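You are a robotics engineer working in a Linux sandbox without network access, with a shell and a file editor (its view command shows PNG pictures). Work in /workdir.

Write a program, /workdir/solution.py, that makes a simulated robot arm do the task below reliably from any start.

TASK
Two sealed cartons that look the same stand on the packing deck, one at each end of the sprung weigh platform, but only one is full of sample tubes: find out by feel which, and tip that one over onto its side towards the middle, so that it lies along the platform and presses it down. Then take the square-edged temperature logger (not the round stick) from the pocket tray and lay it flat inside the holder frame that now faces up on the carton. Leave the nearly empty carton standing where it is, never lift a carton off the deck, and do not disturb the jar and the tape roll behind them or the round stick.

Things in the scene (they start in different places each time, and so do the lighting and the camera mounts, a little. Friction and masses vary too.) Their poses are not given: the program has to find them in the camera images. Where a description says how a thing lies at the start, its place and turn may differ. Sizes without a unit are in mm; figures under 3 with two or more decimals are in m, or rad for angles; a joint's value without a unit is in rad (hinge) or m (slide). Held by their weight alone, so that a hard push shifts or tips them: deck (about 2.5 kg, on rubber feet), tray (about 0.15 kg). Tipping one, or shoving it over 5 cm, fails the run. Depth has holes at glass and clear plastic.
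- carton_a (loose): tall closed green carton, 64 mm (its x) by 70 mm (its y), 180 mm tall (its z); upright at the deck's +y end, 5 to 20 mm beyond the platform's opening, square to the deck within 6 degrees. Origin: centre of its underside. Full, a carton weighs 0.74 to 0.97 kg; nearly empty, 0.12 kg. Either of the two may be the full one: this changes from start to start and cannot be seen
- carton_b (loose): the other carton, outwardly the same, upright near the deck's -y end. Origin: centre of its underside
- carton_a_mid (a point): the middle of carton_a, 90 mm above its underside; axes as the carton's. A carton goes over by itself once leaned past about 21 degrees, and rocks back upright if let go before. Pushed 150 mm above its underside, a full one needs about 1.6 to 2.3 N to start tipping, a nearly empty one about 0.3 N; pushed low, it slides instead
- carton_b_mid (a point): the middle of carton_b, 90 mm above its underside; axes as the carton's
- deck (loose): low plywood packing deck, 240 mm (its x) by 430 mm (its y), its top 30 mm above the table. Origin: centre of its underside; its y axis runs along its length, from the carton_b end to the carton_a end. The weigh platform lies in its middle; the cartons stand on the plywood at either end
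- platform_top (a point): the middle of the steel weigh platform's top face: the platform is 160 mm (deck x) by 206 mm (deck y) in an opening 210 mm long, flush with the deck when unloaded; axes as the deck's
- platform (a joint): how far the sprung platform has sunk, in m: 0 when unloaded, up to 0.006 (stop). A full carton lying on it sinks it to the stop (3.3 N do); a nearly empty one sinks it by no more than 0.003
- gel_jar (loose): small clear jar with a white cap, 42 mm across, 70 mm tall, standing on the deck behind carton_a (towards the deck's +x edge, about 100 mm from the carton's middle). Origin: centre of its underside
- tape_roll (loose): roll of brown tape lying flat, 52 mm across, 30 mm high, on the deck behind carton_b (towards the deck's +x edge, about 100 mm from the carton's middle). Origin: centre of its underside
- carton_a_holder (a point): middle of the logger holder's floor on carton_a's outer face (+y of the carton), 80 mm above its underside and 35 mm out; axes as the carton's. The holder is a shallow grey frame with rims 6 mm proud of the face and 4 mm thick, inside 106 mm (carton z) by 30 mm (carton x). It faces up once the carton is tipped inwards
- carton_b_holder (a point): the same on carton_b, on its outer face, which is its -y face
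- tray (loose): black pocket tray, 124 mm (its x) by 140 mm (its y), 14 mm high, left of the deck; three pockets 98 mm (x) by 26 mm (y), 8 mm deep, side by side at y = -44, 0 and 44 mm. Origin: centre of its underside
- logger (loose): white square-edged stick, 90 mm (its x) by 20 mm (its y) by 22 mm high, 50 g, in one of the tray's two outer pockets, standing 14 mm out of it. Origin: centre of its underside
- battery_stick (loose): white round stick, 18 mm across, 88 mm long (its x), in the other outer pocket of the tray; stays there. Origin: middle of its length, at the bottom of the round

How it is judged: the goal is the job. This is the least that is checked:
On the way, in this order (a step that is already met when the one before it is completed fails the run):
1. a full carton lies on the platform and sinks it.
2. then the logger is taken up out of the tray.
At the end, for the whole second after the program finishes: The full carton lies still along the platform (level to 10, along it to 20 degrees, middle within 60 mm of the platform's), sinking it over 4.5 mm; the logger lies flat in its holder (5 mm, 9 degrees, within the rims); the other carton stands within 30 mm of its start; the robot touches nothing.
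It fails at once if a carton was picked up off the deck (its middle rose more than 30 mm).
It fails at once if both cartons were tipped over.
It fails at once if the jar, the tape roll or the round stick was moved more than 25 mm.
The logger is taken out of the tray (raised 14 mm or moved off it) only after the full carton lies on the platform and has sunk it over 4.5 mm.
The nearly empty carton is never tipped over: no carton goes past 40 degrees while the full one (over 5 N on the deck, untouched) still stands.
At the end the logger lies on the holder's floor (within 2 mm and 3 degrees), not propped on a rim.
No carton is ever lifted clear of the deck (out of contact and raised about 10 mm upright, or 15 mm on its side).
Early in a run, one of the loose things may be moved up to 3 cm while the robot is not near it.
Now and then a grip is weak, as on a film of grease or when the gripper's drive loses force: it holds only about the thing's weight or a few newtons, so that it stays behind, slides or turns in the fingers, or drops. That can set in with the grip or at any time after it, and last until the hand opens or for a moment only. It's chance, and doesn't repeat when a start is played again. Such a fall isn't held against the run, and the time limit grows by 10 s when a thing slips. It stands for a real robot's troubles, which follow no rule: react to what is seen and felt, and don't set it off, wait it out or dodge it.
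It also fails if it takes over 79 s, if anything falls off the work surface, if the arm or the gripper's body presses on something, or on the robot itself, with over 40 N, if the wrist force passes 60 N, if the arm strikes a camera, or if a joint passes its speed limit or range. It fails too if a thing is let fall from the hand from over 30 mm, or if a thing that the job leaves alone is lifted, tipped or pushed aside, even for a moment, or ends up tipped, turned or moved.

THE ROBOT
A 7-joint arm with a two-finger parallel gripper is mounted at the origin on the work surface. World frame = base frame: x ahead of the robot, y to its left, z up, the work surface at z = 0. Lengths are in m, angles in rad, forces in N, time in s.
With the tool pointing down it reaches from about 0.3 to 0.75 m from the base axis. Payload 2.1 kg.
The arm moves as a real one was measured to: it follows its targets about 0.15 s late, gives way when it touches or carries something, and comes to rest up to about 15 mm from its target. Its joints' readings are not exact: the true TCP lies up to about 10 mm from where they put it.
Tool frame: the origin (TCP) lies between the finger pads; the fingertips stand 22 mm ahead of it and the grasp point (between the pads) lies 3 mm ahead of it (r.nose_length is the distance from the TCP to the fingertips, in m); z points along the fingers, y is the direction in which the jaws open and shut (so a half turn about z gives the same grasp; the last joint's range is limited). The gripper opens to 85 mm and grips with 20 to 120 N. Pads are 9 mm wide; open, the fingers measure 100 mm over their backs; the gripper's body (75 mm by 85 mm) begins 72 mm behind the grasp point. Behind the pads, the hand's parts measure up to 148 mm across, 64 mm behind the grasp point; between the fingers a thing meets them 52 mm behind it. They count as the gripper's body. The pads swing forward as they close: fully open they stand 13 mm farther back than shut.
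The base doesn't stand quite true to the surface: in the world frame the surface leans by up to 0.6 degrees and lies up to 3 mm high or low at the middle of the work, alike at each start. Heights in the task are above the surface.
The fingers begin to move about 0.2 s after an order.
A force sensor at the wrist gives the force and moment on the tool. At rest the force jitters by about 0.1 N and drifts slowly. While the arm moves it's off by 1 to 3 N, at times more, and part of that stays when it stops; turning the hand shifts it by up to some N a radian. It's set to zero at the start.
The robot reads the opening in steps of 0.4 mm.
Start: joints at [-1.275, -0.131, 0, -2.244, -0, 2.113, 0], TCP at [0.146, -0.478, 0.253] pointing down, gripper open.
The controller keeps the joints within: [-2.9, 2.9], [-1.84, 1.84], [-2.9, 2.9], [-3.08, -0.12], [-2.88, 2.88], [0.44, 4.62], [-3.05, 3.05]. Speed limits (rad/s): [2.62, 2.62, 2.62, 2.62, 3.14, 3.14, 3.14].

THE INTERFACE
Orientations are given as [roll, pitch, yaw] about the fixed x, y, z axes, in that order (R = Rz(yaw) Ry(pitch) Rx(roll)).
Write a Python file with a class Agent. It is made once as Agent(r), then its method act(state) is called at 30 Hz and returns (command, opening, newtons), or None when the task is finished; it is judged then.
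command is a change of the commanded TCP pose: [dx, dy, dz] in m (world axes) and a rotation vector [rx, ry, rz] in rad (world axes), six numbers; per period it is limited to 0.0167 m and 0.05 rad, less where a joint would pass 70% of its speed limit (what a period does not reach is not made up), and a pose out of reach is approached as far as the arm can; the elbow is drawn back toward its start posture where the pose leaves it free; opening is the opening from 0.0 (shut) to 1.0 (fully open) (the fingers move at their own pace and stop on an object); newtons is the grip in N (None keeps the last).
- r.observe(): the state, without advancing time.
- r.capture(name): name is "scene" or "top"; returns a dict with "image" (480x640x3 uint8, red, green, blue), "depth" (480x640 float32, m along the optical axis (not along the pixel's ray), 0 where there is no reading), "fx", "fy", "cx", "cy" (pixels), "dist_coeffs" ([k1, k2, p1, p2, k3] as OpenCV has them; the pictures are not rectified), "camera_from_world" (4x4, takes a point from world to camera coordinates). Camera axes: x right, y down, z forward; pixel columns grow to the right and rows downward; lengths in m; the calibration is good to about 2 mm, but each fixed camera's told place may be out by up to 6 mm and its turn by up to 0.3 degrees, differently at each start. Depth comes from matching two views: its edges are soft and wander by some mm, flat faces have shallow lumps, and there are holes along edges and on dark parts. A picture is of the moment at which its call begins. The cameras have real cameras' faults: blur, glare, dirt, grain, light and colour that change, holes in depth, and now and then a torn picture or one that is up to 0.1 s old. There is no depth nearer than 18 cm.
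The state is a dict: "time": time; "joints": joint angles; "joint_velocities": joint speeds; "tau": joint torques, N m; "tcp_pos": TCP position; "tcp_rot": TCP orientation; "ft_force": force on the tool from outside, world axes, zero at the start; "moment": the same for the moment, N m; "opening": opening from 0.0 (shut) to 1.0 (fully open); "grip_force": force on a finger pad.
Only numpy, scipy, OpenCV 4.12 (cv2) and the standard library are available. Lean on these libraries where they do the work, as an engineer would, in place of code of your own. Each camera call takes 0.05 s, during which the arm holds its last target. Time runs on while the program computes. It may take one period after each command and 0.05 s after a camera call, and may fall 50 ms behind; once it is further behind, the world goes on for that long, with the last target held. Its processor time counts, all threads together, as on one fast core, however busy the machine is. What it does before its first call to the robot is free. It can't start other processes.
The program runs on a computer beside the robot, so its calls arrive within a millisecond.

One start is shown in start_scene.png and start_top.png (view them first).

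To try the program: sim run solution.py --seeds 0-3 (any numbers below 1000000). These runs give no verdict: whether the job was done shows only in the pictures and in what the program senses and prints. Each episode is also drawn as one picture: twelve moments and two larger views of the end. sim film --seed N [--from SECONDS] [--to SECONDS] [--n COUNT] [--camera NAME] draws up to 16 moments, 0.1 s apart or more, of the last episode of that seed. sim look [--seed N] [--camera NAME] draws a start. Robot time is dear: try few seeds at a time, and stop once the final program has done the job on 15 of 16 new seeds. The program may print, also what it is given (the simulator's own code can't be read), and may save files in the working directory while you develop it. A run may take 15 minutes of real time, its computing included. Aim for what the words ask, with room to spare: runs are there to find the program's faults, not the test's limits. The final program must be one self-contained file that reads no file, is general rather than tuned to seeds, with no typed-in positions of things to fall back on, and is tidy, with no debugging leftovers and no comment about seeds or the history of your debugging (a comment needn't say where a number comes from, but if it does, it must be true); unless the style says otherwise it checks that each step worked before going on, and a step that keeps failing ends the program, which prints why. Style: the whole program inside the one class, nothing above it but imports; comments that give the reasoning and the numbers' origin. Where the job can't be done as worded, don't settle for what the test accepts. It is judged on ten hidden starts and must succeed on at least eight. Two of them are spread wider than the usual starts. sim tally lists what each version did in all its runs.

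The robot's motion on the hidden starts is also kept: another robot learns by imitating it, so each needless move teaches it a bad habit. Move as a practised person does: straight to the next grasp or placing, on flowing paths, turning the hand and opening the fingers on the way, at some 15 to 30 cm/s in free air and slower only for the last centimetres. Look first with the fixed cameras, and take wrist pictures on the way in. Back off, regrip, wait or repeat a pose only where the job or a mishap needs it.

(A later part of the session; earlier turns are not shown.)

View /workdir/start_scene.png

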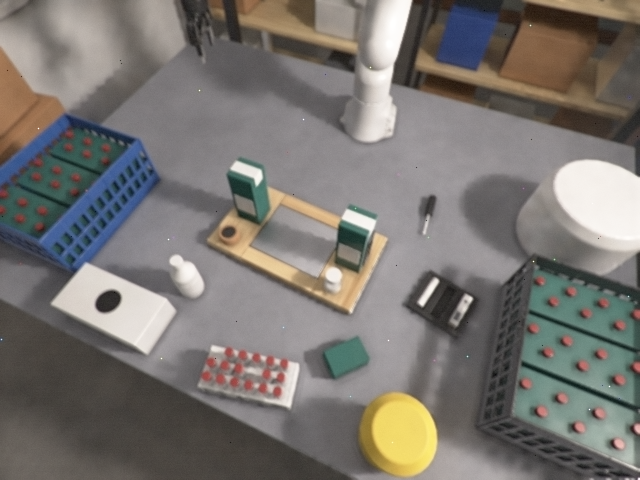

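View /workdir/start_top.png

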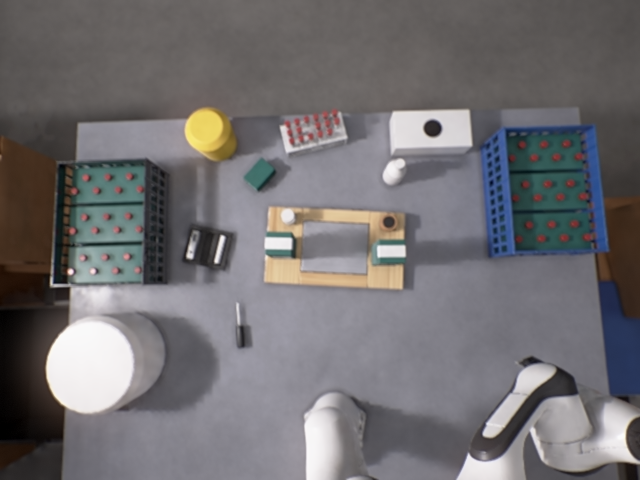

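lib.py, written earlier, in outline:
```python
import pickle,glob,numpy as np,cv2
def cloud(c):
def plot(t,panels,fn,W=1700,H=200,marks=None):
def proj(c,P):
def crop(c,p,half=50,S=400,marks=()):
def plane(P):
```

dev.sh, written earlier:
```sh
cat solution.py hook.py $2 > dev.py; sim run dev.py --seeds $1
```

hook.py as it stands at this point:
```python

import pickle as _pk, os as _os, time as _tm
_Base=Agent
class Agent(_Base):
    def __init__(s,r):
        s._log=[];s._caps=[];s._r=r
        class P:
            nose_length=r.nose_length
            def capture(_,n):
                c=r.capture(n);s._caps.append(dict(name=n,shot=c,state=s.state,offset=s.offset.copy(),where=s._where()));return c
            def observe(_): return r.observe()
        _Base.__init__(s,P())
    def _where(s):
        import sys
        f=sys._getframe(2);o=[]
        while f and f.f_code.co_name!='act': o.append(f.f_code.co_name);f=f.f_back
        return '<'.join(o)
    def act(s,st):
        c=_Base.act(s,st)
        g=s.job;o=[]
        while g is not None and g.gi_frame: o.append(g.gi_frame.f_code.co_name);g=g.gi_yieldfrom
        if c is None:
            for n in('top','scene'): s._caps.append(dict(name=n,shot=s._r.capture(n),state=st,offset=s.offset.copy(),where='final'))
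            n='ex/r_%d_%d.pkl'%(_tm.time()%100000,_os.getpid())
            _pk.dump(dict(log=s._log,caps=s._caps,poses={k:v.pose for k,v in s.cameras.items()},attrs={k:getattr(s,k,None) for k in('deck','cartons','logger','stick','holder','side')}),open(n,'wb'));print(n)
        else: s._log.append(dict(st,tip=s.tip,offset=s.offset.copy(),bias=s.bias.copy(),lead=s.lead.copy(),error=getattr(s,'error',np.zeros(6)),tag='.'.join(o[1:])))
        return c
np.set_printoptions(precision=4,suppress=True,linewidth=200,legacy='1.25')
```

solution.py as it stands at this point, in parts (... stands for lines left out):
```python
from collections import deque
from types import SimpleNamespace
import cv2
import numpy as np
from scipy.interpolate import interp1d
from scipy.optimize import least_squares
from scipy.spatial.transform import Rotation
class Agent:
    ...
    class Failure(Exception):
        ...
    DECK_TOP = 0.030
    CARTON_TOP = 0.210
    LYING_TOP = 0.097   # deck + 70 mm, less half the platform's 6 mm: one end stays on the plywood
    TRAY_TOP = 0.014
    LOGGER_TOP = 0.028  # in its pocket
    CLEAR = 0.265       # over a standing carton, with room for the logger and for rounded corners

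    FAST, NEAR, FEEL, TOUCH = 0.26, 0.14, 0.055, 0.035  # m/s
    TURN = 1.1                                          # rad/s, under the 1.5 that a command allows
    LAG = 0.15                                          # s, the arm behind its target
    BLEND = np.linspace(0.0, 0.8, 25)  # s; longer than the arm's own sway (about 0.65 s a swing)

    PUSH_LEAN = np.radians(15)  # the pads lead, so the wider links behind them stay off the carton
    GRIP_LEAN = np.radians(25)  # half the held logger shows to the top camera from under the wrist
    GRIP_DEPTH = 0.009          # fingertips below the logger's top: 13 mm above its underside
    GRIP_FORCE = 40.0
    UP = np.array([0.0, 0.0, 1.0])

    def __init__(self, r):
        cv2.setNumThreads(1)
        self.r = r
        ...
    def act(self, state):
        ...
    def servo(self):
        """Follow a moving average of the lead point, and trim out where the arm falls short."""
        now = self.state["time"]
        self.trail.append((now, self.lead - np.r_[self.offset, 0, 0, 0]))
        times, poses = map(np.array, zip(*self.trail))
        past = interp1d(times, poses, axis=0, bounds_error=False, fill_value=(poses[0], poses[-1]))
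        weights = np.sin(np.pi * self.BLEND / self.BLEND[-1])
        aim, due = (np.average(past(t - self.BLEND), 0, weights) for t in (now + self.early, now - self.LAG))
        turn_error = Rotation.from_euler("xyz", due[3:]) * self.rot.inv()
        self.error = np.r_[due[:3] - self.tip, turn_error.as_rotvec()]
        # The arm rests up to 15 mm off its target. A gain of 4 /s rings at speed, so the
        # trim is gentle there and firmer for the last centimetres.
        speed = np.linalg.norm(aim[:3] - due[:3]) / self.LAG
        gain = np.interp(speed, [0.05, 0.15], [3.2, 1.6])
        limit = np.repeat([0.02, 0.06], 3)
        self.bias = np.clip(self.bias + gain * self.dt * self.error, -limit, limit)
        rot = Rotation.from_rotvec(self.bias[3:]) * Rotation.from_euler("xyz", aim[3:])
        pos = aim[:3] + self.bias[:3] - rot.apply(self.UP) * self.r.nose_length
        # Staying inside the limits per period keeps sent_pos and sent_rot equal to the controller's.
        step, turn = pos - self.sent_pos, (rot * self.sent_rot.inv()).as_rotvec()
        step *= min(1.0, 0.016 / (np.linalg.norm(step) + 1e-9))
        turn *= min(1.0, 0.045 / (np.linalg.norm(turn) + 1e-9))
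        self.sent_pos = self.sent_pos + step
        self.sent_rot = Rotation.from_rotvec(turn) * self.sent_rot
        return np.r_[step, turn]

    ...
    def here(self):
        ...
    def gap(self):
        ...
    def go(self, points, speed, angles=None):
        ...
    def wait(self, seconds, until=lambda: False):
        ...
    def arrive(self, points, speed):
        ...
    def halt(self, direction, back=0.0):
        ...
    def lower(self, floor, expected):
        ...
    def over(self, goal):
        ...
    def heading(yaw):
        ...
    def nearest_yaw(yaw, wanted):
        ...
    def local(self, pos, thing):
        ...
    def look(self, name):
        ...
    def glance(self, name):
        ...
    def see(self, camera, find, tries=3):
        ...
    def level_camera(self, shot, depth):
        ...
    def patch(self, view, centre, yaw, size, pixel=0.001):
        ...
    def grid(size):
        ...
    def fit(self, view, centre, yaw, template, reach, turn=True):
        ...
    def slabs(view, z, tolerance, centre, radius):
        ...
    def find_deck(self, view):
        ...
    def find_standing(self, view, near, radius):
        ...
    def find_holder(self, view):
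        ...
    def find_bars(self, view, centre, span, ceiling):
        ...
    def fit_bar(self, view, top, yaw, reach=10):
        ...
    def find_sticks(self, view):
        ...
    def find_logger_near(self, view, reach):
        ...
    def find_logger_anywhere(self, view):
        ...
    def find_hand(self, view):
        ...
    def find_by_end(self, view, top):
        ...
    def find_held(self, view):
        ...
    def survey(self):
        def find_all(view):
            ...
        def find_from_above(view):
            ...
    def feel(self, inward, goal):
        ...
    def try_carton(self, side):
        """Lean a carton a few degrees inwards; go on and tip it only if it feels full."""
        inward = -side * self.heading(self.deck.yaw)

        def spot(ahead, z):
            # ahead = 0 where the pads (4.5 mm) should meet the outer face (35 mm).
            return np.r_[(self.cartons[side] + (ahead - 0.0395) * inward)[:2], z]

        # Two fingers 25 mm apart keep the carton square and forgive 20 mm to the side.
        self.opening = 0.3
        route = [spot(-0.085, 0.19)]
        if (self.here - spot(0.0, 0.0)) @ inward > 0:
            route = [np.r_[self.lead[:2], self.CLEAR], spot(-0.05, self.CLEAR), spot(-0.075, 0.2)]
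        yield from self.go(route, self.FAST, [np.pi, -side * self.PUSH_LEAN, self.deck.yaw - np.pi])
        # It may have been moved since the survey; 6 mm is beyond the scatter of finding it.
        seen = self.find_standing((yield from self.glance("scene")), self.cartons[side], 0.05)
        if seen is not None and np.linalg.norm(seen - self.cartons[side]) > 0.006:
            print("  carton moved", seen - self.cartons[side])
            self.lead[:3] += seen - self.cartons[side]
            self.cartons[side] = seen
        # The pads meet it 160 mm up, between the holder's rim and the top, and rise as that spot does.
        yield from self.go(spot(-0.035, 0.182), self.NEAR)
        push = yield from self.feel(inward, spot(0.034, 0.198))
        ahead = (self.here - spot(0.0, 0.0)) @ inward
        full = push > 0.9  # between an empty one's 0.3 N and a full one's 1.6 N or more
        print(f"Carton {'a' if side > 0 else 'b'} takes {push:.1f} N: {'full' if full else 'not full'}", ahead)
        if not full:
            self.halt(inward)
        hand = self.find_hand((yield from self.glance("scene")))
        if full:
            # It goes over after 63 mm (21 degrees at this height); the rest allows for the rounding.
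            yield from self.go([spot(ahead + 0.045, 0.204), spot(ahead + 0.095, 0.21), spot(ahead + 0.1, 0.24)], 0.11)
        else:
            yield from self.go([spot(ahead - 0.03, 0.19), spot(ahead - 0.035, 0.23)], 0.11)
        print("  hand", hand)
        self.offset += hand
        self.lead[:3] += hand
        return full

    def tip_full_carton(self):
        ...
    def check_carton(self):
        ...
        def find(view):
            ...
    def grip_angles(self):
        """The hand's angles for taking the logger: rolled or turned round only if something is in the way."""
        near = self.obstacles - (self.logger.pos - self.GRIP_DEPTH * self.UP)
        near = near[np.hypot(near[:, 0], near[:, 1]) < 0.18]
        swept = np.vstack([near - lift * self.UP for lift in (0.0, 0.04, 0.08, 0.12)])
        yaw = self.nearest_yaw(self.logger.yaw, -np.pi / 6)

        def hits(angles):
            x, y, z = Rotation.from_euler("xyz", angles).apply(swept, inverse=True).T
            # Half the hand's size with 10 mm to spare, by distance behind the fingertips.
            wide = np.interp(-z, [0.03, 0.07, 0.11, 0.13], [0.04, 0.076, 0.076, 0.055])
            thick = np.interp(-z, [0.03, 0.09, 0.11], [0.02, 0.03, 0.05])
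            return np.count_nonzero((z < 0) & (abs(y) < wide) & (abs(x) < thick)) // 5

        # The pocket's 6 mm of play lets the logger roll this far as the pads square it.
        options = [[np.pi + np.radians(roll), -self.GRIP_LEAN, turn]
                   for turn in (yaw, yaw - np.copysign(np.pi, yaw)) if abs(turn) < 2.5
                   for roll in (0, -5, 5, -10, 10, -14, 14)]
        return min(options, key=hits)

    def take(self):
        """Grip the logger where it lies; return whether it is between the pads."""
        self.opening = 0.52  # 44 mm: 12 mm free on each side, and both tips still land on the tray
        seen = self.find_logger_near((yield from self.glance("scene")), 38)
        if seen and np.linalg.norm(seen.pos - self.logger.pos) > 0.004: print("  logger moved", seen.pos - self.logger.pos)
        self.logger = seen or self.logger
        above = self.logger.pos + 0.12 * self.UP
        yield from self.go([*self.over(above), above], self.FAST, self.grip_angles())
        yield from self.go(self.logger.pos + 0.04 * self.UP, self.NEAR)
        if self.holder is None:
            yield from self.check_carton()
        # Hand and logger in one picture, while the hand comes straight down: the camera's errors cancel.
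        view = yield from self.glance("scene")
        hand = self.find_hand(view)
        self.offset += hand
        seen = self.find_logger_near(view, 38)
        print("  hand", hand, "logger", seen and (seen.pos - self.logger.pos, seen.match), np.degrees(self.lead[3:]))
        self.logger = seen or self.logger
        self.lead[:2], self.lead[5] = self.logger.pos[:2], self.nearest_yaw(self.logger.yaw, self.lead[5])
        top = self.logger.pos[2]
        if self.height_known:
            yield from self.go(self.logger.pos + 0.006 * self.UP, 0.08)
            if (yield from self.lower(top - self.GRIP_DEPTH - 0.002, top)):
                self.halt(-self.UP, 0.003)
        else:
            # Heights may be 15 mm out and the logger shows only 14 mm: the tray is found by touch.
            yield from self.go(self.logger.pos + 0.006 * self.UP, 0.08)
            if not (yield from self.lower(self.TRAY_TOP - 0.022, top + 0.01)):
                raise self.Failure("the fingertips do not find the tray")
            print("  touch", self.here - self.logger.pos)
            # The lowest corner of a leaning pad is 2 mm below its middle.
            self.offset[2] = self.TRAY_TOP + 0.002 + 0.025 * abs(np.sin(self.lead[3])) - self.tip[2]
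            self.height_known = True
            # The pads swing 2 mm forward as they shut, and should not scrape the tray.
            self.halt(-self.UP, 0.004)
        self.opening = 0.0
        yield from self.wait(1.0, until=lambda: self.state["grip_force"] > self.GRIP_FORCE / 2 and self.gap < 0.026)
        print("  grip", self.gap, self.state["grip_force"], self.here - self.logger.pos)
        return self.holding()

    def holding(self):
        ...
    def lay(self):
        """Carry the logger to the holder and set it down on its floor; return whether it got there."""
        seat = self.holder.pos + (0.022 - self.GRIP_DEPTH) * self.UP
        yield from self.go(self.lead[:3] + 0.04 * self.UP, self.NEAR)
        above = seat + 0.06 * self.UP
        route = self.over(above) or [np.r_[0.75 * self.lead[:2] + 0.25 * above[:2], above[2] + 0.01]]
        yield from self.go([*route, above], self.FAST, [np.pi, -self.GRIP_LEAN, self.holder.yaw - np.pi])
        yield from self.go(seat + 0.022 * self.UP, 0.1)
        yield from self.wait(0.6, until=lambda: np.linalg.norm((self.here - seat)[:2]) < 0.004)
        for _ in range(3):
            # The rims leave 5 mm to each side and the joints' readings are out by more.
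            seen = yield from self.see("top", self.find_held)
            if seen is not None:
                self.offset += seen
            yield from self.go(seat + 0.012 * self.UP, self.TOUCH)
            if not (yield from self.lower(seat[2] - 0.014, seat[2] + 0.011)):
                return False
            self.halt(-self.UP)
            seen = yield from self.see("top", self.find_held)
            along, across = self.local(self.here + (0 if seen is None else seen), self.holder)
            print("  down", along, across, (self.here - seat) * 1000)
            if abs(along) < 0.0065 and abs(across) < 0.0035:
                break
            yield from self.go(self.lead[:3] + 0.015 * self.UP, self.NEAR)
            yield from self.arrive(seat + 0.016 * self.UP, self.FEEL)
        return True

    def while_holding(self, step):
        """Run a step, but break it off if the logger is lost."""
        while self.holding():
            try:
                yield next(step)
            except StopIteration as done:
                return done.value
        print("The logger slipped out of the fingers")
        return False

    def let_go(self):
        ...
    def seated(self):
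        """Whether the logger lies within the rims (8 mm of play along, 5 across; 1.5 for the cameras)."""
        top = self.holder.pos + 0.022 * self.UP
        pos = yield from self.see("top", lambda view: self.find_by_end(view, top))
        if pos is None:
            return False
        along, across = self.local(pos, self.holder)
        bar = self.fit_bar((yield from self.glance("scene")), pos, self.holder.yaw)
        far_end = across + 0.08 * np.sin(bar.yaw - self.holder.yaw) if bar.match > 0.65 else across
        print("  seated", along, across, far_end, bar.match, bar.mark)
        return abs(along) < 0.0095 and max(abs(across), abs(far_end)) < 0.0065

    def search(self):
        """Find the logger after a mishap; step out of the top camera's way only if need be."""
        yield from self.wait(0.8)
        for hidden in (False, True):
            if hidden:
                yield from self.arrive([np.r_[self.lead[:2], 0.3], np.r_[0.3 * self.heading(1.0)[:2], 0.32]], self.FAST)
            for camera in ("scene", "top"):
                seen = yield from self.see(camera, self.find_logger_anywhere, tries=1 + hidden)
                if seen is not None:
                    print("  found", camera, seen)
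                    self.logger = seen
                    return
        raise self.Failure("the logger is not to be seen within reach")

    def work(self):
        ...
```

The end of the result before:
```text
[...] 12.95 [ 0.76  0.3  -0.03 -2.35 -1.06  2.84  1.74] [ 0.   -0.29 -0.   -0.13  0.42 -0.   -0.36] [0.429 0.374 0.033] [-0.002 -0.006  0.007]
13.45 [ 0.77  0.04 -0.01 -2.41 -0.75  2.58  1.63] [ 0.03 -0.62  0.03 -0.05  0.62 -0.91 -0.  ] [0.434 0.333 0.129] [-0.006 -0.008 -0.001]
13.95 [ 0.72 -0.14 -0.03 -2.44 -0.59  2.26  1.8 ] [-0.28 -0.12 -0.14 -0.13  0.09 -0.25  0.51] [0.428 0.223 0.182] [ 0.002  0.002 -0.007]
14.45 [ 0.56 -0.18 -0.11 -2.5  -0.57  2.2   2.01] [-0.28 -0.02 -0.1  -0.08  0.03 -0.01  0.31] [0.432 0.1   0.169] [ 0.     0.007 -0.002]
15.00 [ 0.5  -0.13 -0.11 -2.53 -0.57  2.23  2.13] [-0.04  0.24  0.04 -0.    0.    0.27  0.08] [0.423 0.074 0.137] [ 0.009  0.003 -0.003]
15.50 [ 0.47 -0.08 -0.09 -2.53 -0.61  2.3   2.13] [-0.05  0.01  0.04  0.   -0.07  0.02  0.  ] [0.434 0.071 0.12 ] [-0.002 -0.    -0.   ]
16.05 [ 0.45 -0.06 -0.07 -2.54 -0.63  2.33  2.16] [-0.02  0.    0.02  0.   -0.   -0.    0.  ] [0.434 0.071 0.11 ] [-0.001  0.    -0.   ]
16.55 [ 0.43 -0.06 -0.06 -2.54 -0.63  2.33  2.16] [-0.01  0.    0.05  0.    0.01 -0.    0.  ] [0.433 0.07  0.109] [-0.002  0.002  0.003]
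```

```bash
cd /workdir; cat > kin.py <<'E'
from lib import *
from scipy.spatial.transform import Rotation as Ro
DH=[(0,.333,0),(0,0,-np.pi/2),(0,.316,np.pi/2),(.0825,0,np.pi/2),(-.0825,.384,-np.pi/2),(0,0,np.pi/2),(.088,0,np.pi/2)]
def fk(q,tool=.107):
    T=np.eye(4);O=[];Z=[]
    for (a,d,al),t in zip(DH,q):
        c,s,ca,sa=np.cos(t),np.sin(t),np.cos(al),np.sin(al)
        T=T@np.array([[c,-s,0,a],[s*ca,c*ca,-sa,-d*sa],[s*sa,c*sa,ca,d*ca],[0,0,0,1]]);O.append(T[:3,3]);Z.append(T[:3,2])
    p=T[:3,3]+T[:3,2]*tool;O=np.array(O);Z=np.array(Z)
    return p,T[:3,:3],np.vstack([np.cross(Z,p-O).T,Z.T])
Q0=np.array([-1.275,-.131,0,-2.244,0,2.113,0]);VL=np.array([2.62]*4+[3.14]*3)
def follow(P,R,tool,k,mode,q=Q0):
    q=q.copy();out=[];sp=[]
    for p,r in zip(P,R):
        q0=q.copy()
        for it in range(2):
            a,b,J=fk(q,tool);e=np.r_[p-a,cv2.Rodrigues(r@b.T)[0].ravel()];Ji=J.T@np.linalg.inv(J@J.T+1e-5*np.eye(6))
            q=q+Ji@e
            if it==0: q=q+(np.eye(7)-Ji@J)@(k*mode*(Q0-q0))
        out.append(q);sp.append(np.max(abs(q-q0)*30/VL))
    return np.array(out),np.array(sp)
if __name__=='__main__':
  for f in('ex/r_15406_11368.pkl','ex/r_15394_11367.pkl'):
    L=pickle.load(open(f,'rb'))['log'];g=lambda k:np.array([l[k] for l in L]);q=g('joints');P=g('tcp_pos');R=Ro.from_euler('xyz',g('tcp_rot')).as_matrix()
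    a,b,_=fk(q[200],0);d=b.T@(P[200]-a);print(d);n=215 if '154' in f[:9] else 450
    for name,mode in(('q3',np.eye(7)[2]),('all',np.ones(7)),('notq1q7',np.array([0,1,1,1,1,1,0])),('q3q5',np.array([0,0,1,0,1,0,0]))):
        for k in(.01,.02,.03,.05):
            o,sp=follow(P[:n],R[:n],d[2],k,mode);print(name,k,np.sqrt(((o-q[:n])**2).mean()).round(3),sp.max().round(2),o[::30,2].round(2))
    print(q[:n:30,2].round(2))
E
python3 kin.py
```

```text
[ 0.     -0.      0.2764]
q3 0.01 0.078 0.96 [0.   0.12 0.18 0.21 0.35 0.59 1.09 2.1 ]
q3 0.02 0.027 1.06 [0.   0.12 0.15 0.17 0.3  0.51 1.   2.05]
q3 0.03 0.049 1.09 [0.   0.11 0.13 0.14 0.26 0.45 0.9  2.02]
q3 0.05 0.341 1.05 [0.   0.1  0.1  0.09 0.21 0.36 0.61 0.3 ]
all 0.01 0.152 0.82 [0.   0.13 0.2  0.26 0.44 0.71 1.2  2.17]
all 0.02 0.152 0.82 [0.   0.13 0.19 0.26 0.45 0.73 1.2  2.16]
all 0.03 0.151 0.82 [0.   0.13 0.18 0.26 0.46 0.73 1.19 2.15]
all 0.05 0.147 0.82 [0.   0.12 0.18 0.26 0.47 0.74 1.18 2.14]
notq1q7 0.01 0.064 1.0 [0.   0.12 0.18 0.21 0.34 0.56 1.07 2.1 ]
notq1q7 0.02 0.012 1.1 [0.   0.12 0.16 0.17 0.28 0.47 0.96 2.06]
notq1q7 0.03 0.257 1.1 [0.   0.11 0.14 0.14 0.24 0.4  0.85 0.84]
notq1q7 0.05 0.339 1.03 [0.   0.1  0.11 0.1  0.18 0.31 0.62 0.31]
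q3q5 0.01 0.07 0.99 [0.   0.12 0.18 0.21 0.35 0.57 1.08 2.1 ]
q3q5 0.02 0.021 1.09 [0.   0.12 0.16 0.17 0.28 0.49 0.99 2.07]
q3q5 0.03 0.025 1.12 [0.   0.11 0.14 0.14 0.24 0.42 0.9  2.06]
q3q5 0.05 0.32 1.06 [0.   0.1  0.11 0.1  0.18 0.33 0.73 0.38]
[0.   0.12 0.15 0.16 0.26 0.44 0.97 2.05]
[-0.      0.      0.2764]
q3 0.01 0.181 0.66 [0.   0.14 0.34 0.36 0.3  0.44 0.91 1.02 0.75 0.62 0.7  0.48 0.4  0.46 0.26]
q3 0.02 0.044 0.6 [ 0.    0.13  0.31  0.29  0.2   0.34  0.76  0.66  0.4   0.31  0.32  0.15  0.1   0.16 -0.01]
q3 0.03 0.034 0.61 [ 0.    0.13  0.28  0.23  0.13  0.27  0.65  0.47  0.23  0.16  0.17  0.04  0.01  0.08 -0.07]
q3 0.05 0.083 0.61 [ 0.    0.12  0.22  0.15  0.05  0.21  0.51  0.26  0.06  0.05  0.08 -0.03 -0.03  0.06 -0.08]
all 0.01 0.755 0.88 [0.   0.14 0.38 0.44 0.42 0.6  1.1  1.38 1.2  1.1  1.65 2.23 2.3  1.68 1.35]
all 0.02 0.77 0.85 [0.   0.14 0.38 0.43 0.41 0.6  1.11 1.39 1.22 1.12 1.65 2.22 2.28 1.68 1.36]
all 0.03 0.776 0.84 [0.   0.14 0.38 0.41 0.4  0.61 1.12 1.39 1.23 1.12 1.65 2.21 2.27 1.67 1.36]
all 0.05 0.782 0.84 [0.   0.14 0.37 0.4  0.4  0.62 1.14 1.39 1.23 1.12 1.65 2.2  2.25 1.67 1.35]
notq1q7 0.01 0.154 0.64 [0.   0.14 0.34 0.37 0.3  0.44 0.89 0.96 0.71 0.59 0.67 0.42 0.31 0.34 0.17]
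notq1q7 0.02 0.024 0.61 [ 0.    0.13  0.31  0.29  0.2   0.34  0.73  0.63  0.39  0.31  0.34  0.12  0.01  0.03 -0.08]
notq1q7 0.03 0.035 0.61 [ 0.    0.13  0.27  0.24  0.14  0.28  0.62  0.45  0.23  0.18  0.21 -0.   -0.11 -0.08 -0.14]
notq1q7 0.05 0.087 0.61 [ 0.    0.12  0.22  0.17  0.07  0.21  0.49  0.26  0.08  0.1   0.13 -0.1  -0.21 -0.16 -0.14]
q3q5 0.01 0.162 0.66 [0.   0.14 0.34 0.37 0.3  0.45 0.9  1.   0.73 0.62 0.71 0.44 0.31 0.32 0.15]
q3q5 0.02 0.029 0.6 [ 0.    0.13  0.31  0.3   0.2   0.34  0.74  0.65  0.41  0.32  0.36  0.11 -0.04 -0.04 -0.14]
q3q5 0.03 0.05 0.61 [ 0.    0.13  0.27  0.24  0.14  0.28  0.64  0.47  0.24  0.19  0.22 -0.03 -0.2  -0.2  -0.22]
q3q5 0.05 0.108 0.61 [ 0.    0.12  0.22  0.17  0.07  0.21  0.5   0.27  0.09  0.1   0.14 -0.15 -0.36 -0.37 -0.23]
[ 0.    0.13  0.3   0.3   0.2   0.32  0.69  0.55  0.32  0.24  0.28  0.07 -0.02 -0.01 -0.11]
```

```bash
cd /workdir; cat > sw.py <<'E'
from kin import *
import sys,multiprocessing as mp
M=np.array([0,1,1,1,1,1,0]);h=lambda y:np.array([np.cos(y),np.sin(y),0]);Z=np.array([0,0,1.])
def run(a):
    seed,lean,mode=a;g=np.random.default_rng(seed);lean=np.radians(lean)
    while 1:
        deck=np.array([g.uniform(.41,.58),g.uniform(-.2,.09),0]);dy=np.pi/2+g.uniform(-.38,.38);lg=np.array([g.uniform(.38,.59),g.uniform(.21,.48),.028]);ly=g.uniform(-.33,.33)
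        if (lg-deck)@h(dy)>.27: break
    side=g.choice([-1,1]);u=h(dy);T=[np.array([.146,-.478,.23,np.pi,0,-1.275])];ph=[]
    def go(pts,v,ang=None):
        pts=np.vstack([T[-1][:3],pts]);al=np.r_[0,np.cumsum(np.linalg.norm(np.diff(pts,axis=0),axis=1)+1e-9)];s=T[-1][3:];tu=0*s if ang is None else ang-s
        n=int(30*max(al[-1]/v,np.linalg.norm(tu)/1.1))+1
        for i in range(1,n+1): T.append(np.r_[[np.interp(i/n*al[-1],al,pts[:,k]) for k in range(3)],s+tu*i/n])
    wait=lambda t:[T.append(T[-1]) for _ in range(int(t*30))]
    sp=lambda s,a,z:deck+s*u*(.19-a)+Z*z;pl=np.radians(15)
    go([sp(-1,-.085,.19)],.26,np.array([np.pi,pl,dy-np.pi]));go([sp(-1,0,.19)],.08)
    if side>0:
        go([sp(-1,-.03,.19),sp(-1,-.03,.23)],.11);go([sp(-1,-.03,.265),sp(1,-.05,.265),sp(1,-.075,.2)],.26,np.array([np.pi,-pl,dy-np.pi]));go([sp(1,0,.19)],.08)
    go([sp(side,.095,.21),sp(side,.1,.24)],.11);ph.append(len(T)+12)
    r=[sp(1,.14,.265),sp(1,-.06,.265)] if side<0 else []
    A=np.array([np.pi,-lean,ly])
    go(r+[lg+.12*Z],.26,A*[1,0 if mode=='late' else 1,1]);go([lg+.04*Z],.14,A);go([lg+.006*Z],.08);go([lg-.012*Z],.035);wait(.9);ph.append(len(T))
    go([lg+.03*Z],.14);seat=deck+side*.035*u+.11*Z;s=1 if seat[1]<.03 else -1
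    go((r[::-1] or [np.r_[.75*lg[:2]+.25*seat[:2],.18]])+[seat+.06*Z],.26,np.array([np.pi,-lean,dy-(s<0)*np.pi]));go([seat],.05);wait(1)
    go([seat-.11*Ro.from_euler('xyz',T[-1][3:]).apply(Z)],.2);wait(1)
    T=np.array([T[0]]*24+T);w=np.sin(np.linspace(0,np.pi,25));w/=w.sum();T=np.array([np.convolve(c,w,'valid') for c in T.T]).T
    q,s=follow(T[:,:3],Ro.from_euler('xyz',T[:,3:]).as_matrix(),.2984,.02,M);s[:3]=0
    return s[:ph[0]].max(),s[ph[0]:ph[1]].max(),s[ph[1]:].max(),abs(q[:,2]).max(),q[:,3].min(),abs(q[:,6]).max(),*lg[:2],ly
if __name__=='__main__':
  with mp.Pool(4) as p:
    for lean,mode in((25,''),(20,''),(20,'late'),(15,''),(15,'late'),(0,''),(-20,'')):
        R=np.array(p.map(run,[(s,lean,mode) for s in range(100)]));print(lean,mode,'>0.6:',(R[:,:3]>.6).sum(0),'max',R[:,:4].max(0).round(2),R[:,4].min().round(2),R[:,5].max().round(2),R[R[:,1]>.6,6:].round(2).tolist()[:6])
E
time OMP_NUM_THREADS=1 python3 sw.py
```

```text
25  >0.6: [ 7  4 84] max [1611.85    1.18    8.04  150.39] -14.66 65.89 [[0.39, 0.25, 0.28], [0.45, 0.26, 0.01], [0.38, 0.22, -0.18], [0.45, 0.22, 0.24]]
20  >0.6: [ 7  1 53] max [1611.85    0.63    7.99  150.39] -14.66 65.91 [[0.45, 0.26, 0.01]]
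20 late >0.6: [ 7  5 49] max [1611.85    1.17    7.99  150.39] -14.66 65.91 [[0.39, 0.25, 0.28], [0.45, 0.26, 0.01], [0.53, 0.36, -0.17], [0.38, 0.22, -0.18], [0.45, 0.22, 0.24]]
15  >0.6: [ 7  0 22] max [1611.85    0.59    8.96  150.39] -14.66 65.89 []
15 late >0.6: [ 7  1 19] max [1611.85    1.16    8.96  150.39] -14.66 65.89 [[0.53, 0.36, -0.17]]
0  >0.6: [7 1 0] max [1611.85    1.16    0.5   150.39] -14.66 64.45 [[0.53, 0.36, -0.17]]
-20  >0.6: [7 3 3] max [1611.85   27.66   21.01  150.39] -14.66 65.22 [[0.57, 0.46, -0.04], [0.53, 0.36, -0.17], [0.59, 0.44, 0.03]]

real	0m25.666s
user	1m33.141s
sys	0m0.061s
```

```bash
cd /workdir; sed -i 's/    return s\[:ph/    if mode=="p":\n        for i in range(ph[1]-10,len(q),5): print(i,T[i].round(2),q[i].round(2),s[i].round(2))\n    return s[:ph/' sw.py; python3 -c "
from sw import *
for s in (0,1): print(run((s,25,'p')))"
```

```text
342 [ 0.38  0.43  0.02  3.14 -0.44  0.27] [ 0.81  0.36  0.   -2.32 -1.23  2.91  1.72] 0.03
347 [ 0.38  0.43  0.02  3.14 -0.44  0.27] [ 0.83  0.36 -0.01 -2.32 -1.22  2.91  1.72] 0.03
352 [ 0.38  0.43  0.02  3.14 -0.44  0.27] [ 0.84  0.36 -0.02 -2.32 -1.22  2.91  1.71] 0.03
357 [ 0.38  0.43  0.02  3.14 -0.44  0.27] [ 0.85  0.36 -0.03 -2.33 -1.21  2.92  1.71] 0.03
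362 [ 0.38  0.43  0.02  3.14 -0.44  0.27] [ 0.85  0.34 -0.04 -2.33 -1.18  2.91  1.68] 0.08
367 [ 0.38  0.43  0.04  3.14 -0.44  0.28] [ 0.85  0.3  -0.03 -2.36 -1.12  2.91  1.62] 0.15
372 [ 0.39  0.42  0.06  3.14 -0.44  0.3 ] [ 0.82  0.24 -0.02 -2.4  -1.05  2.91  1.51] 0.25
377 [ 0.39  0.4   0.08  3.14 -0.44  0.34] [ 0.77  0.15 -0.01 -2.47 -0.95  2.92  1.33] 0.4
382 [ 0.4   0.37  0.11  3.14 -0.44  0.4 ] [ 0.71  0.04  0.   -2.55 -0.78  2.95  1.05] 0.62
387 [ 0.41  0.34  0.14  3.14 -0.44  0.47] [ 0.7  -0.08 -0.03 -2.64 -0.51  2.96  0.68] 0.73
392 [ 0.42  0.31  0.16  3.14 -0.44  0.54] [ 0.76 -0.18 -0.14 -2.69 -0.29  2.94  0.34] 0.59
397 [ 0.43  0.27  0.17  3.14 -0.44  0.61] [ 0.82 -0.26 -0.28 -2.73 -0.16  2.91  0.07] 0.49
402 [ 0.44  0.23  0.18  3.14 -0.44  0.68] [ 0.86 -0.32 -0.43 -2.75 -0.09  2.89 -0.18] 0.46
407 [ 0.45  0.19  0.18  3.14 -0.44  0.75] [ 0.89 -0.36 -0.57 -2.76 -0.03  2.85 -0.41] 0.44
412 [ 0.46  0.15  0.18  3.14 -0.44  0.82] [ 0.91 -0.38 -0.71 -2.74  0.01  2.8  -0.64] 0.41
417 [ 0.47  0.11  0.18  3.14 -0.44  0.89] [ 0.92 -0.4  -0.84 -2.7   0.05  2.73 -0.85] 0.39
422 [ 0.49  0.07  0.17  3.14 -0.44  0.96] [ 0.94 -0.39 -0.96 -2.64  0.09  2.66 -1.05] 0.38
427 [ 0.5   0.03  0.17  3.14 -0.44  1.03] [ 0.98 -0.36 -1.09 -2.56  0.14  2.57 -1.25] 0.38
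432 [ 0.51 -0.01  0.17  3.14 -0.44  1.1 ] [ 1.06 -0.3  -1.24 -2.46  0.21  2.47 -1.44] 0.4
437 [ 0.52 -0.05  0.17  3.14 -0.44  1.16] [ 1.21 -0.24 -1.46 -2.36  0.28  2.38 -1.62] 0.59
442 [ 0.53 -0.07  0.17  3.14 -0.44  1.2 ] [ 1.39 -0.27 -1.68 -2.29  0.23  2.34 -1.66] 0.34
447 [ 0.53 -0.09  0.16  3.14 -0.44  1.22] [ 1.45 -0.33 -1.76 -2.27  0.15  2.34 -1.64] 0.13
452 [ 0.53 -0.09  0.15  3.14 -0.44  1.22] [ 1.47 -0.38 -1.78 -2.26  0.1   2.35 -1.62] 0.09
457 [ 0.53 -0.09  0.14  3.14 -0.44  1.22] [ 1.49 -0.41 -1.8  -2.27  0.06  2.38 -1.59] 0.08
462 [ 0.53 -0.09  0.14  3.14 -0.44  1.22] [ 1.5  -0.44 -1.82 -2.28  0.02  2.39 -1.57] 0.07
467 [ 0.53 -0.09  0.13  3.14 -0.44  1.22] [ 1.52 -0.47 -1.83 -2.28 -0.02  2.41 -1.55] 0.07
472 [ 0.53 -0.09  0.12  3.14 -0.44  1.22] [ 1.53 -0.49 -1.85 -2.28 -0.05  2.43 -1.54] 0.06
477 [ 0.53 -0.09  0.11  3.14 -0.44  1.22] [ 1.54 -0.51 -1.86 -2.29 -0.08  2.44 -1.52] 0.05
482 [ 0.53 -0.09  0.11  3.14 -0.44  1.22] [ 1.54 -0.53 -1.87 -2.29 -0.1   2.45 -1.51] 0.04
487 [ 0.53 -0.09  0.11  3.14 -0.44  1.22] [ 1.54 -0.54 -1.87 -2.29 -0.12  2.45 -1.5 ] 0.03
492 [ 0.53 -0.09  0.11  3.14 -0.44  1.22] [ 1.54 -0.55 -1.86 -2.29 -0.13  2.45 -1.49] 0.03
497 [ 0.53 -0.09  0.11  3.14 -0.44  1.22] [ 1.53 -0.55 -1.86 -2.29 -0.14  2.44 -1.48] 0.02
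502 [ 0.53 -0.09  0.11  3.14 -0.44  1.22] [ 1.52 -0.56 -1.85 -2.29 -0.15  2.44 -1.47] 0.04
507 [ 0.53 -0.09  0.12  3.14 -0.44  1.22] [ 1.49 -0.56 -1.82 -2.28 -0.15  2.42 -1.47] 0.1
512 [ 0.53 -0.1   0.14  3.14 -0.44  1.22] [ 1.43 -0.54 -1.76 -2.27 -0.14  2.37 -1.48] 0.17
517 [ 0.52 -0.11  0.16  3.14 -0.44  1.22] [ 1.34 -0.53 -1.68 -2.25 -0.12  2.3  -1.5 ] 0.2
522 [ 0.52 -0.12  0.19  3.14 -0.44  1.22] [ 1.26 -0.52 -1.61 -2.22 -0.1   2.24 -1.51] 0.15
527 [ 0.52 -0.13  0.2   3.14 -0.44  1.22] [ 1.22 -0.51 -1.56 -2.2  -0.09  2.2  -1.52] 0.08
532 [ 0.51 -0.13  0.21  3.14 -0.44  1.22] [ 1.2  -0.5  -1.55 -2.19 -0.08  2.18 -1.52] 0.02
537 [ 0.51 -0.13  0.21  3.14 -0.44  1.22] [ 1.2  -0.49 -1.55 -2.19 -0.07  2.18 -1.53] 0.02
542 [ 0.51 -0.13  0.21  3.14 -0.44  1.22] [ 1.19 -0.49 -1.55 -2.19 -0.06  2.18 -1.54] 0.02
(np.float64(0.2869064015508668), np.float64(0.1911534139073668), np.float64(0.7328646413374909), np.float64(1.8682174391382165), np.float64(-2.757257907128695), np.float64(2.3557206113121087), np.float64(0.3834708034609911), np.float64(0.4295829645840735), 0.2724186810032963)
350 [ 0.39  0.41  0.02  3.14 -0.44  0.03] [ 0.81  0.35  0.05 -2.32 -1.12  2.77  1.87] 0.04
355 [ 0.39  0.41  0.02  3.14 -0.44  0.03] [ 0.82  0.35  0.03 -2.32 -1.12  2.78  1.87] 0.03
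360 [ 0.39  0.41  0.02  3.14 -0.44  0.03] [ 0.84  0.35  0.02 -2.32 -1.11  2.78  1.86] 0.03
365 [ 0.39  0.41  0.02  3.14 -0.44  0.03] [ 0.85  0.35  0.01 -2.32 -1.1   2.78  1.86] 0.03
370 [ 0.39  0.41  0.02  3.14 -0.44  0.03] [ 0.86  0.33  0.   -2.33 -1.08  2.78  1.83] 0.06
375 [ 0.39  0.41  0.04  3.14 -0.44  0.03] [ 0.85  0.29  0.   -2.35 -1.04  2.77  1.78] 0.13
380 [ 0.39  0.4   0.06  3.14 -0.44  0.07] [ 0.84  0.23  0.   -2.39 -0.99  2.78  1.68] 0.24
385 [ 0.4   0.39  0.08  3.14 -0.44  0.14] [ 0.79  0.13 -0.   -2.46 -0.93  2.82  1.51] 0.4
390 [ 0.4   0.36  0.11  3.14 -0.44  0.25] [ 0.74  0.02 -0.02 -2.54 -0.82  2.88  1.23] 0.64
395 [ 0.41  0.33  0.14  3.14 -0.44  0.38] [ 0.72 -0.09 -0.07 -2.63 -0.59  2.92  0.83] 0.83
400 [ 0.43  0.3   0.16  3.14 -0.44  0.5 ] [ 0.78 -0.18 -0.2  -2.68 -0.33  2.93  0.39] 0.8
405 [ 0.44  0.27  0.17  3.14 -0.44  0.63] [ 0.88 -0.25 -0.38 -2.71 -0.16  2.91  0.01] 0.7
410 [ 0.45  0.23  0.18  3.14 -0.44  0.75] [ 0.97 -0.31 -0.58 -2.72 -0.04  2.87 -0.34] 0.64
415 [ 0.47  0.19  0.18  3.14 -0.44  0.88] [ 1.04 -0.34 -0.76 -2.69  0.04  2.8  -0.66] 0.57
420 [ 0.48  0.15  0.18  3.14 -0.44  1.01] [ 1.09 -0.35 -0.92 -2.63  0.1   2.71 -0.94] 0.52
425 [ 0.49  0.11  0.17  3.14 -0.44  1.13] [ 1.15 -0.34 -1.08 -2.55  0.16  2.59 -1.2 ] 0.49
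430 [ 0.51  0.07  0.17  3.14 -0.44  1.26] [ 1.24 -0.29 -1.27 -2.44  0.22  2.47 -1.45] 0.48
435 [ 0.52  0.03  0.17  3.14 -0.44  1.38] [ 1.46 -0.25 -1.57 -2.32  0.26  2.33 -1.67] 0.83
440 [ 0.54 -0.01  0.17  3.14 -0.44  1.49] [ 1.64 -0.36 -1.79 -2.2   0.11  2.24 -1.72] 0.31
445 [ 0.54 -0.03  0.17  3.14 -0.44  1.57] [ 1.7  -0.46 -1.87 -2.11 -0.01  2.18 -1.74] 0.2
450 [ 0.55 -0.04  0.16  3.14 -0.44  1.6 ] [ 1.72 -0.53 -1.89 -2.07 -0.09  2.15 -1.74] 0.12
455 [ 0.55 -0.05  0.15  3.14 -0.44  1.61] [ 1.73 -0.57 -1.9  -2.07 -0.13  2.15 -1.72] 0.08
460 [ 0.55 -0.05  0.14  3.14 -0.44  1.61] [ 1.73 -0.6  -1.9  -2.07 -0.17  2.17 -1.71] 0.07
465 [ 0.55 -0.05  0.14  3.14 -0.44  1.61] [ 1.73 -0.62 -1.9  -2.08 -0.2   2.18 -1.69] 0.06
470 [ 0.55 -0.05  0.13  3.14 -0.44  1.61] [ 1.74 -0.65 -1.91 -2.08 -0.23  2.19 -1.67] 0.05
475 [ 0.55 -0.05  0.12  3.14 -0.44  1.61] [ 1.74 -0.67 -1.91 -2.08 -0.25  2.2  -1.66] 0.05
480 [ 0.55 -0.05  0.11  3.14 -0.44  1.61] [ 1.74 -0.69 -1.92 -2.08 -0.28  2.21 -1.65] 0.04
485 [ 0.55 -0.05  0.11  3.14 -0.44  1.61] [ 1.74 -0.7  -1.92 -2.08 -0.29  2.21 -1.64] 0.03
490 [ 0.55 -0.05  0.11  3.14 -0.44  1.61] [ 1.74 -0.71 -1.91 -2.08 -0.3   2.21 -1.63] 0.02
495 [ 0.55 -0.05  0.11  3.14 -0.44  1.61] [ 1.74 -0.72 -1.91 -2.08 -0.32  2.21 -1.63] 0.02
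500 [ 0.55 -0.05  0.11  3.14 -0.44  1.61] [ 1.73 -0.73 -1.9  -2.08 -0.32  2.21 -1.62] 0.02
505 [ 0.55 -0.05  0.11  3.14 -0.44  1.61] [ 1.73 -0.73 -1.9  -2.08 -0.33  2.2  -1.62] 0.02
510 [ 0.55 -0.05  0.12  3.14 -0.44  1.61] [ 1.71 -0.73 -1.88 -2.07 -0.33  2.18 -1.62] 0.06
515 [ 0.55 -0.06  0.14  3.14 -0.44  1.61] [ 1.68 -0.72 -1.84 -2.05 -0.32  2.14 -1.63] 0.1
520 [ 0.55 -0.07  0.16  3.14 -0.44  1.61] [ 1.64 -0.71 -1.8  -2.02 -0.3   2.07 -1.64] 0.13
525 [ 0.55 -0.08  0.19  3.14 -0.44  1.61] [ 1.61 -0.7  -1.76 -1.98 -0.28  2.01 -1.65] 0.1
530 [ 0.55 -0.09  0.2   3.14 -0.44  1.61] [ 1.59 -0.69 -1.74 -1.95 -0.27  1.97 -1.65] 0.06
535 [ 0.55 -0.09  0.21  3.14 -0.44  1.61] [ 1.59 -0.69 -1.73 -1.93 -0.27  1.95 -1.65] 0.02
540 [ 0.55 -0.09  0.21  3.14 -0.44  1.61] [ 1.58 -0.7  -1.73 -1.93 -0.28  1.95 -1.65] 0.01
545 [ 0.55 -0.09  0.21  3.14 -0.44  1.61] [ 1.58 -0.7  -1.73 -1.93 -0.28  1.95 -1.65] 0.01
(np.float64(0.26787575907100675), np.float64(0.15336125053242294), np.float64(0.8447841546791178), np.float64(1.9188622573496135), np.float64(-2.7180415318777706), np.float64(2.11583084042608), np.float64(0.38578741378104436), np.float64(0.4134485393421978), 0.025174586724723613)
```

```bash
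cd /workdir; python3 - <<'E'
s=open('solution.py').read()
def rep(a,b):
    global s
    assert a in s,a
    s=s.replace(a,b)
def block(a,b,new):
    global s
    i=s.index(a);j=s.index(b,i);s=s[:i]+new+s[j:]
rep("    GRIP_LEAN = np.radians(25)  # half the held logger shows to the top camera from under the wrist\n","")
rep("0.055, 0.035  # m/s","0.055, 0.03  # m/s")
rep("GRIP_DEPTH = 0.009          # fingertips below the logger's top: 13 mm above its underside","GRIP_DEPTH = 0.011          # fingertips below the logger's top: 3 mm above the tray, 5 above the rims")
block("        gain = np.interp","        # Staying inside",'''        firm = np.interp(speed, [0.05, 0.15], [1.0, 0.0])
        # The sum is unbounded, for it also makes up what the controller drops at a joint's
        # speed limit; but it must not wind up against something solid.
        if np.linalg.norm(self.state["ft_force"]) < 10.0:
            self.bias += (1.7 + 2.0 * firm) * self.dt * self.error
        trim = self.bias + 0.3 * firm * self.error
        rot = Rotation.from_rotvec(trim[3:]) * Rotation.from_euler("xyz", aim[3:])
        pos = aim[:3] + trim[:3] - rot.apply(self.UP) * self.r.nose_length
''')
rep("[np.pi, -side * self.PUSH_LEAN, self.deck.yaw - np.pi])","[np.pi, -side * lean, self.deck.yaw - np.pi])")
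rep("        route = [spot(-0.085, 0.19)]\n","""        route = [spot(-0.085, 0.19)]
        # Leaning carries the wrist 0.3 m * lean farther out, so it is given up near the 0.75 m reach.
        lean = np.clip((0.73 - np.linalg.norm(route[0][:2])) / 0.3, 0.0, self.PUSH_LEAN)
""")
rep("PUSH_LEAN = np.radians(15)","PUSH_LEAN = np.radians(12)")
rep("-self.GRIP_LEAN, turn]","0.0, turn]")
block("        options = [[","        return min(options",'''        options = [[np.pi + np.radians(roll), 0.0, yaw] for roll in (0, -5, 5, -10, 10, -14, 14)]
''')
rep("self.TRAY_TOP + 0.002 + 0.025","self.TRAY_TOP + 0.025")
rep("            self.halt(-self.UP, 0.004)","            self.halt(-self.UP, 0.003)")
rep("        return self.holding()\n","        self.seat = self.here[2] - (top - 0.022)\n        self.look('scene')\n        return self.holding()\n")
block("        seat = self.holder.pos","    def while_holding",'''        seat = self.holder.pos + self.seat * self.UP
        yield from self.go(self.lead[:3] + 0.04 * self.UP, self.NEAR)
        above = seat + 0.06 * self.UP
        route = self.over(above) or [np.r_[0.75 * self.lead[:2] + 0.25 * above[:2], above[2] + 0.01]]
        yield from self.go([*route, above], self.FAST, [np.pi, 0.0, self.holder.yaw - np.pi])
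        yield from self.go(seat + 0.03 * self.UP, 0.08)
        yield from self.go(seat + 0.02 * self.UP, self.TOUCH)
        hand = self.find_hand((yield from self.glance("scene")))
        self.offset += hand
        yield from self.go(seat + 0.012 * self.UP, self.TOUCH)
        for _ in range(3):
            yield from self.wait(0.25)
            self.look("scene")
        touched = yield from self.lower(seat[2] - 0.014, seat[2] + 0.011)
        print("  down", touched, hand, (self.here - seat) * 1000)
        self.halt(-self.UP)
        self.look("scene")
        yield from self.wait(0.2)
        self.look("scene")
        return True

''')
block("        top = self.holder.pos + 0.022","    def search",'''        self.look("scene")
        yield from self.arrive(self.lead[:3] + [-0.05, 0.3, 0.08], self.FAST)
        for cam in ("top", "scene"):
            bar = self.fit_bar(self.look(cam), self.holder.pos + 0.022 * self.UP, self.holder.yaw, 20)
            print("  seated", cam, self.local(bar.pos, self.holder), np.degrees(bar.yaw - self.holder.yaw), bar.match, bar.mark)
        return True

''')
open('solution.py','w').write(s)
E
sed -i "s/tag='.'.join(o\[1:\])/tag=o[-1] if o[-1] not in('go','glance','wait') else o[-2]/" hook.py
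sh dev.sh 2-7
```

```text
seed 2: ran (23.75 s, 0.07 s of it while the program computed)
  peaks (forces smoothed over 0.04 s; joint_speed as a share of its limit): {'wrist_N': 10.98, 'joint_speed': 0.37}
  printed:
      pushes [1.5344 2.0587 1.7375 2.1851 2.5697] 2.1464662590794545
    Carton b takes 2.1 N: full -0.008272854560471561
      hand [0.0011 0.0099 0.    ]
      holder 0.9425664911445653 -0.02204657643611322 0.007780852620380721 -3.9411576486693223
      hand [-0.0001 -0.0086  0.    ] logger (array([-0.0001, -0.0001,  0.    ]), 0.9325212632568466) [180.       0.      14.0441]
      touch [ 0.0005 -0.0001 -0.0145]
      grip 0.017691744730679155 40.167902470877834 [ 0.0042  0.001  -0.0113]
    The logger slipped out of the fingers
      found scene namespace(pos=array([0.42  , 0.2539, 0.0264]), yaw=0.23227868364350376, match=0.9273852806831169, mark=0.27230918, score=1.8689377)
      hand [-0.0022  0.0001  0.    ] logger (array([0.0002, 0.0001, 0.    ]), 0.9292832229419019) [180.       0.      13.3128]
      grip 0.017691744730679155 40.86050073361548 [ 0.0038  0.0006 -0.0095]
      down True [-0.0003  0.0127 -0.    ] [-0.3043  0.4168  0.0634]
      seated top [-0.006  -0.0038] -0.1284440685598302 0.9216593892898657 0.28873557
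      seated scene [-0.0045 -0.002 ] -0.8776423292755853 0.8507232542109743 0.18310684
    Done: the logger lies in the holder of the full carton
    ex/r_15731_15330.pkl
seed 3: ran (23.11 s, 0.12 s of it while the program computed)
  peaks (forces smoothed over 0.04 s; joint_speed as a share of its limit): {'wrist_N': 11.64, 'joint_speed': 0.38}
  printed:
      pushes [0.6544 0.2481 0.3023 0.3122 0.3853] 0.25540725899766814
    Carton b takes 0.3 N: not full -0.005015133816912659
      hand [0.0007 0.0013 0.    ]
      pushes [2.9179 1.2566 1.91   2.6857 2.3674] 2.133994863903661
    Carton a takes 2.4 N: full 0.00797652489282144
      hand [-0.0071 -0.0014  0.    ]
      holder 0.9528522797674269 0.02157488331958598 0.028438604217582205 -3.3405073402495726
      hand [-0.0005  0.0004  0.    ] logger (array([-0.0002,  0.    ,  0.    ]), 0.9105297681571164) [180.       0.      -6.5453]
      touch [-0.0002 -0.0013 -0.0149]
      grip 0.017691744730679155 40.963181499391794 [ 0.0041 -0.     -0.0111]
      down True [ 0.0024  0.0003 -0.    ] [ 0.8418 -0.4937  0.6379]
      seated top [ 0.0074 -0.002 ] 0.3250930721500855 0.9370984062658245 0.22089893
      seated scene [ 0.006  -0.0004] 2.760040596901248 0.873330500880563 0.14991307
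    Done: the logger lies in the holder of the full carton
    ex/r_15717_15331.pkl
seed 4: ran (24.55 s, 0.13 s of it while the program computed)
  peaks (forces smoothed over 0.04 s; joint_speed as a share of its limit): {'wrist_N': 11.03, 'joint_speed': 0.28}
  printed:
      pushes [2.8142 2.6083 1.8732 2.2979 2.4985] 2.0420873895966443
    Carton b takes 2.5 N: full -0.0029536525369128885
      hand [-0.0069  0.0058  0.    ]
      holder 0.9661548615394879 -0.0198156187107651 0.006250990178187488 -0.05491981466784297
      hand [-0.0028 -0.0041  0.    ] logger (array([-0.    ,  0.0001,  0.    ]), 0.9325309904098942) [180.       0.       6.2758]
      touch [ 0.0005 -0.0014 -0.015 ]
      grip 0.017691744730679155 40.44402549517857 [ 0.0028  0.0005 -0.011 ]
    The logger slipped out of the fingers
      found scene namespace(pos=array([0.4788, 0.3055, 0.0288]), yaw=0.12179006398813305, match=0.9271183532996166, mark=0.25035155, score=1.974791)
      hand [ 0.0003 -0.0011 -0.    ] logger (array([-0.0004, -0.0001,  0.    ]), 0.9236896808397275) [180.       0.       7.0116]
      grip 0.017691744730679155 40.62357515804308 [ 0.0031 -0.0006 -0.0116]
      down True [ 0.0034  0.0036 -0.    ] [-0.2921  0.259   2.3158]
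      seated top [0.0011 0.0045] 0.2663591015383822 0.9216099094888826 0.2928844
      seated scene [-0.0011  0.0028] 1.3656782885757726 0.849763130791945 0.23193496
    Done: the logger lies in the holder of the full carton
    ex/r_15727_15332.pkl
seed 5: ran (19.62 s, 0.13 s of it while the program computed)
  peaks (forces smoothed over 0.04 s; joint_speed as a share of its limit): {'wrist_N': 10.67, 'joint_speed': 0.24}
  printed:
      pushes [1.9456 0.7249 2.0492 1.9964 1.9935] 1.9708847414556578
    Carton b takes 2.0 N: full -0.011395340900381384
      hand [0.0009 0.0083 0.    ]
      holder 0.9827011960079315 -0.02156067976554736 0.01366353694481734 0.4761579083836336
      hand [-0.0064 -0.0095 -0.    ] logger (array([0.0001, 0.    , 0.    ]), 0.9218779130946664) [180.       0.      -8.1385]
      touch [ 0.0014  0.0004 -0.0146]
      grip 0.017691744730679155 40.88861525058746 [ 0.0042  0.0022 -0.0112]
      down True [ 0.0035  0.0081 -0.    ] [0.012  0.1893 1.2407]
      seated top [ 0.0029 -0.0005] 0.08472178652675717 0.9325336242469624 0.24647951
      seated scene [ 0.0063 -0.0031] 0.6372277813407757 0.910205700064402 0.18246663
    Done: the logger lies in the holder of the full carton
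    ex/r_15711_15333.pkl
seed 6: ran (23.95 s, 0.07 s of it while the program computed)
  peaks (forces smoothed over 0.04 s; joint_speed as a share of its limit): {'wrist_N': 10.21, 'joint_speed': 0.42}
  printed:
      pushes [0.7138 0.3715 0.4518 0.2545 0.357 ] 0.17853234679273128
    Carton b takes 0.4 N: not full -0.011708435809953562
      hand [ 0.0024  0.0087 -0.    ]
      pushes [2.2932 1.1353 1.8781 1.6728 1.3698] 1.4214523715221423
    Carton a takes 1.7 N: full 0.006967541616565482
      hand [-0.0041 -0.0025  0.    ]
      holder 0.9825933437912628 0.018951600206370604 0.022479734085730563 -1.20835819302926
      hand [ 0.0003 -0.0087 -0.    ] logger (array([-0.001 ,  0.0001,  0.    ]), 0.9165570850950351) [180.       0.       1.8692]
      touch [ 0.0002 -0.0017 -0.0148]
      grip 0.017691744730679155 41.02783488036948 [ 0.0028  0.0008 -0.011 ]
      down True [0.003  0.0088 0.    ] [0.5945 0.4862 0.2204]
      seated top [-0.0059  0.0026] -0.9118705950014876 0.9288808218944888 0.21802032
      seated scene [0.0002 0.0018] 0.8079063646540195 0.6677951580877626 0.097050846
    Done: the logger lies in the holder of the full carton
    ex/r_15746_18629.pkl
seed 7: ran (23.5 s, 0.05 s of it while the program computed)
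  peaks (forces smoothed over 0.04 s; joint_speed as a share of its limit): {'wrist_N': 10.36, 'joint_speed': 0.34}
  printed:
      pushes [0.1421 0.1579 0.199  0.3097 0.344 ] 0.317599666528378
    Carton b takes 0.2 N: not full -0.005152377543076581
      hand [-0.0061  0.0062  0.    ]
      pushes [1.462  1.9143 2.0188 2.1751 2.2988] 2.331664408637604
    Carton a takes 2.0 N: full 0.0010975202043465217
      hand [-0.0019  0.0004 -0.    ]
      holder 0.972887629567608 0.02136620564335879 0.012674543180172011 0.6474362619663093
      hand [ 0.0016 -0.0069 -0.    ] logger (array([-0.0008, -0.0001,  0.    ]), 0.9354198288155366) [180.       0.       4.2631]
      touch [-0.0009 -0.0012 -0.0147]
      grip 0.017691744730679155 41.16899546447485 [ 0.0028  0.0012 -0.0111]
      down True [0.0003 0.0061 0.    ] [ 0.7433 -0.0572  0.6741]
      seated top [-0.0012 -0.0004] 0.9691218809547693 0.8915364489239498 0.292517
      seated scene [0.0001 0.0009] 2.2262028297699836 0.82402257150999 0.24089026
    Done: the logger lies in the holder of the full carton
    ex/r_15752_19488.pkl
seed 2 drawn, picture: /workdir/pics/film_20_2.png
seed 3 drawn, picture: /workdir/pics/film_20_3.png
seed 4 drawn, picture: /workdir/pics/film_20_4.png
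seed 5 drawn, picture: /workdir/pics/film_20_5.png
seed 6 drawn, picture: /workdir/pics/film_20_6.png
seed 7 drawn, picture: /workdir/pics/film_20_7.png
6 run
```

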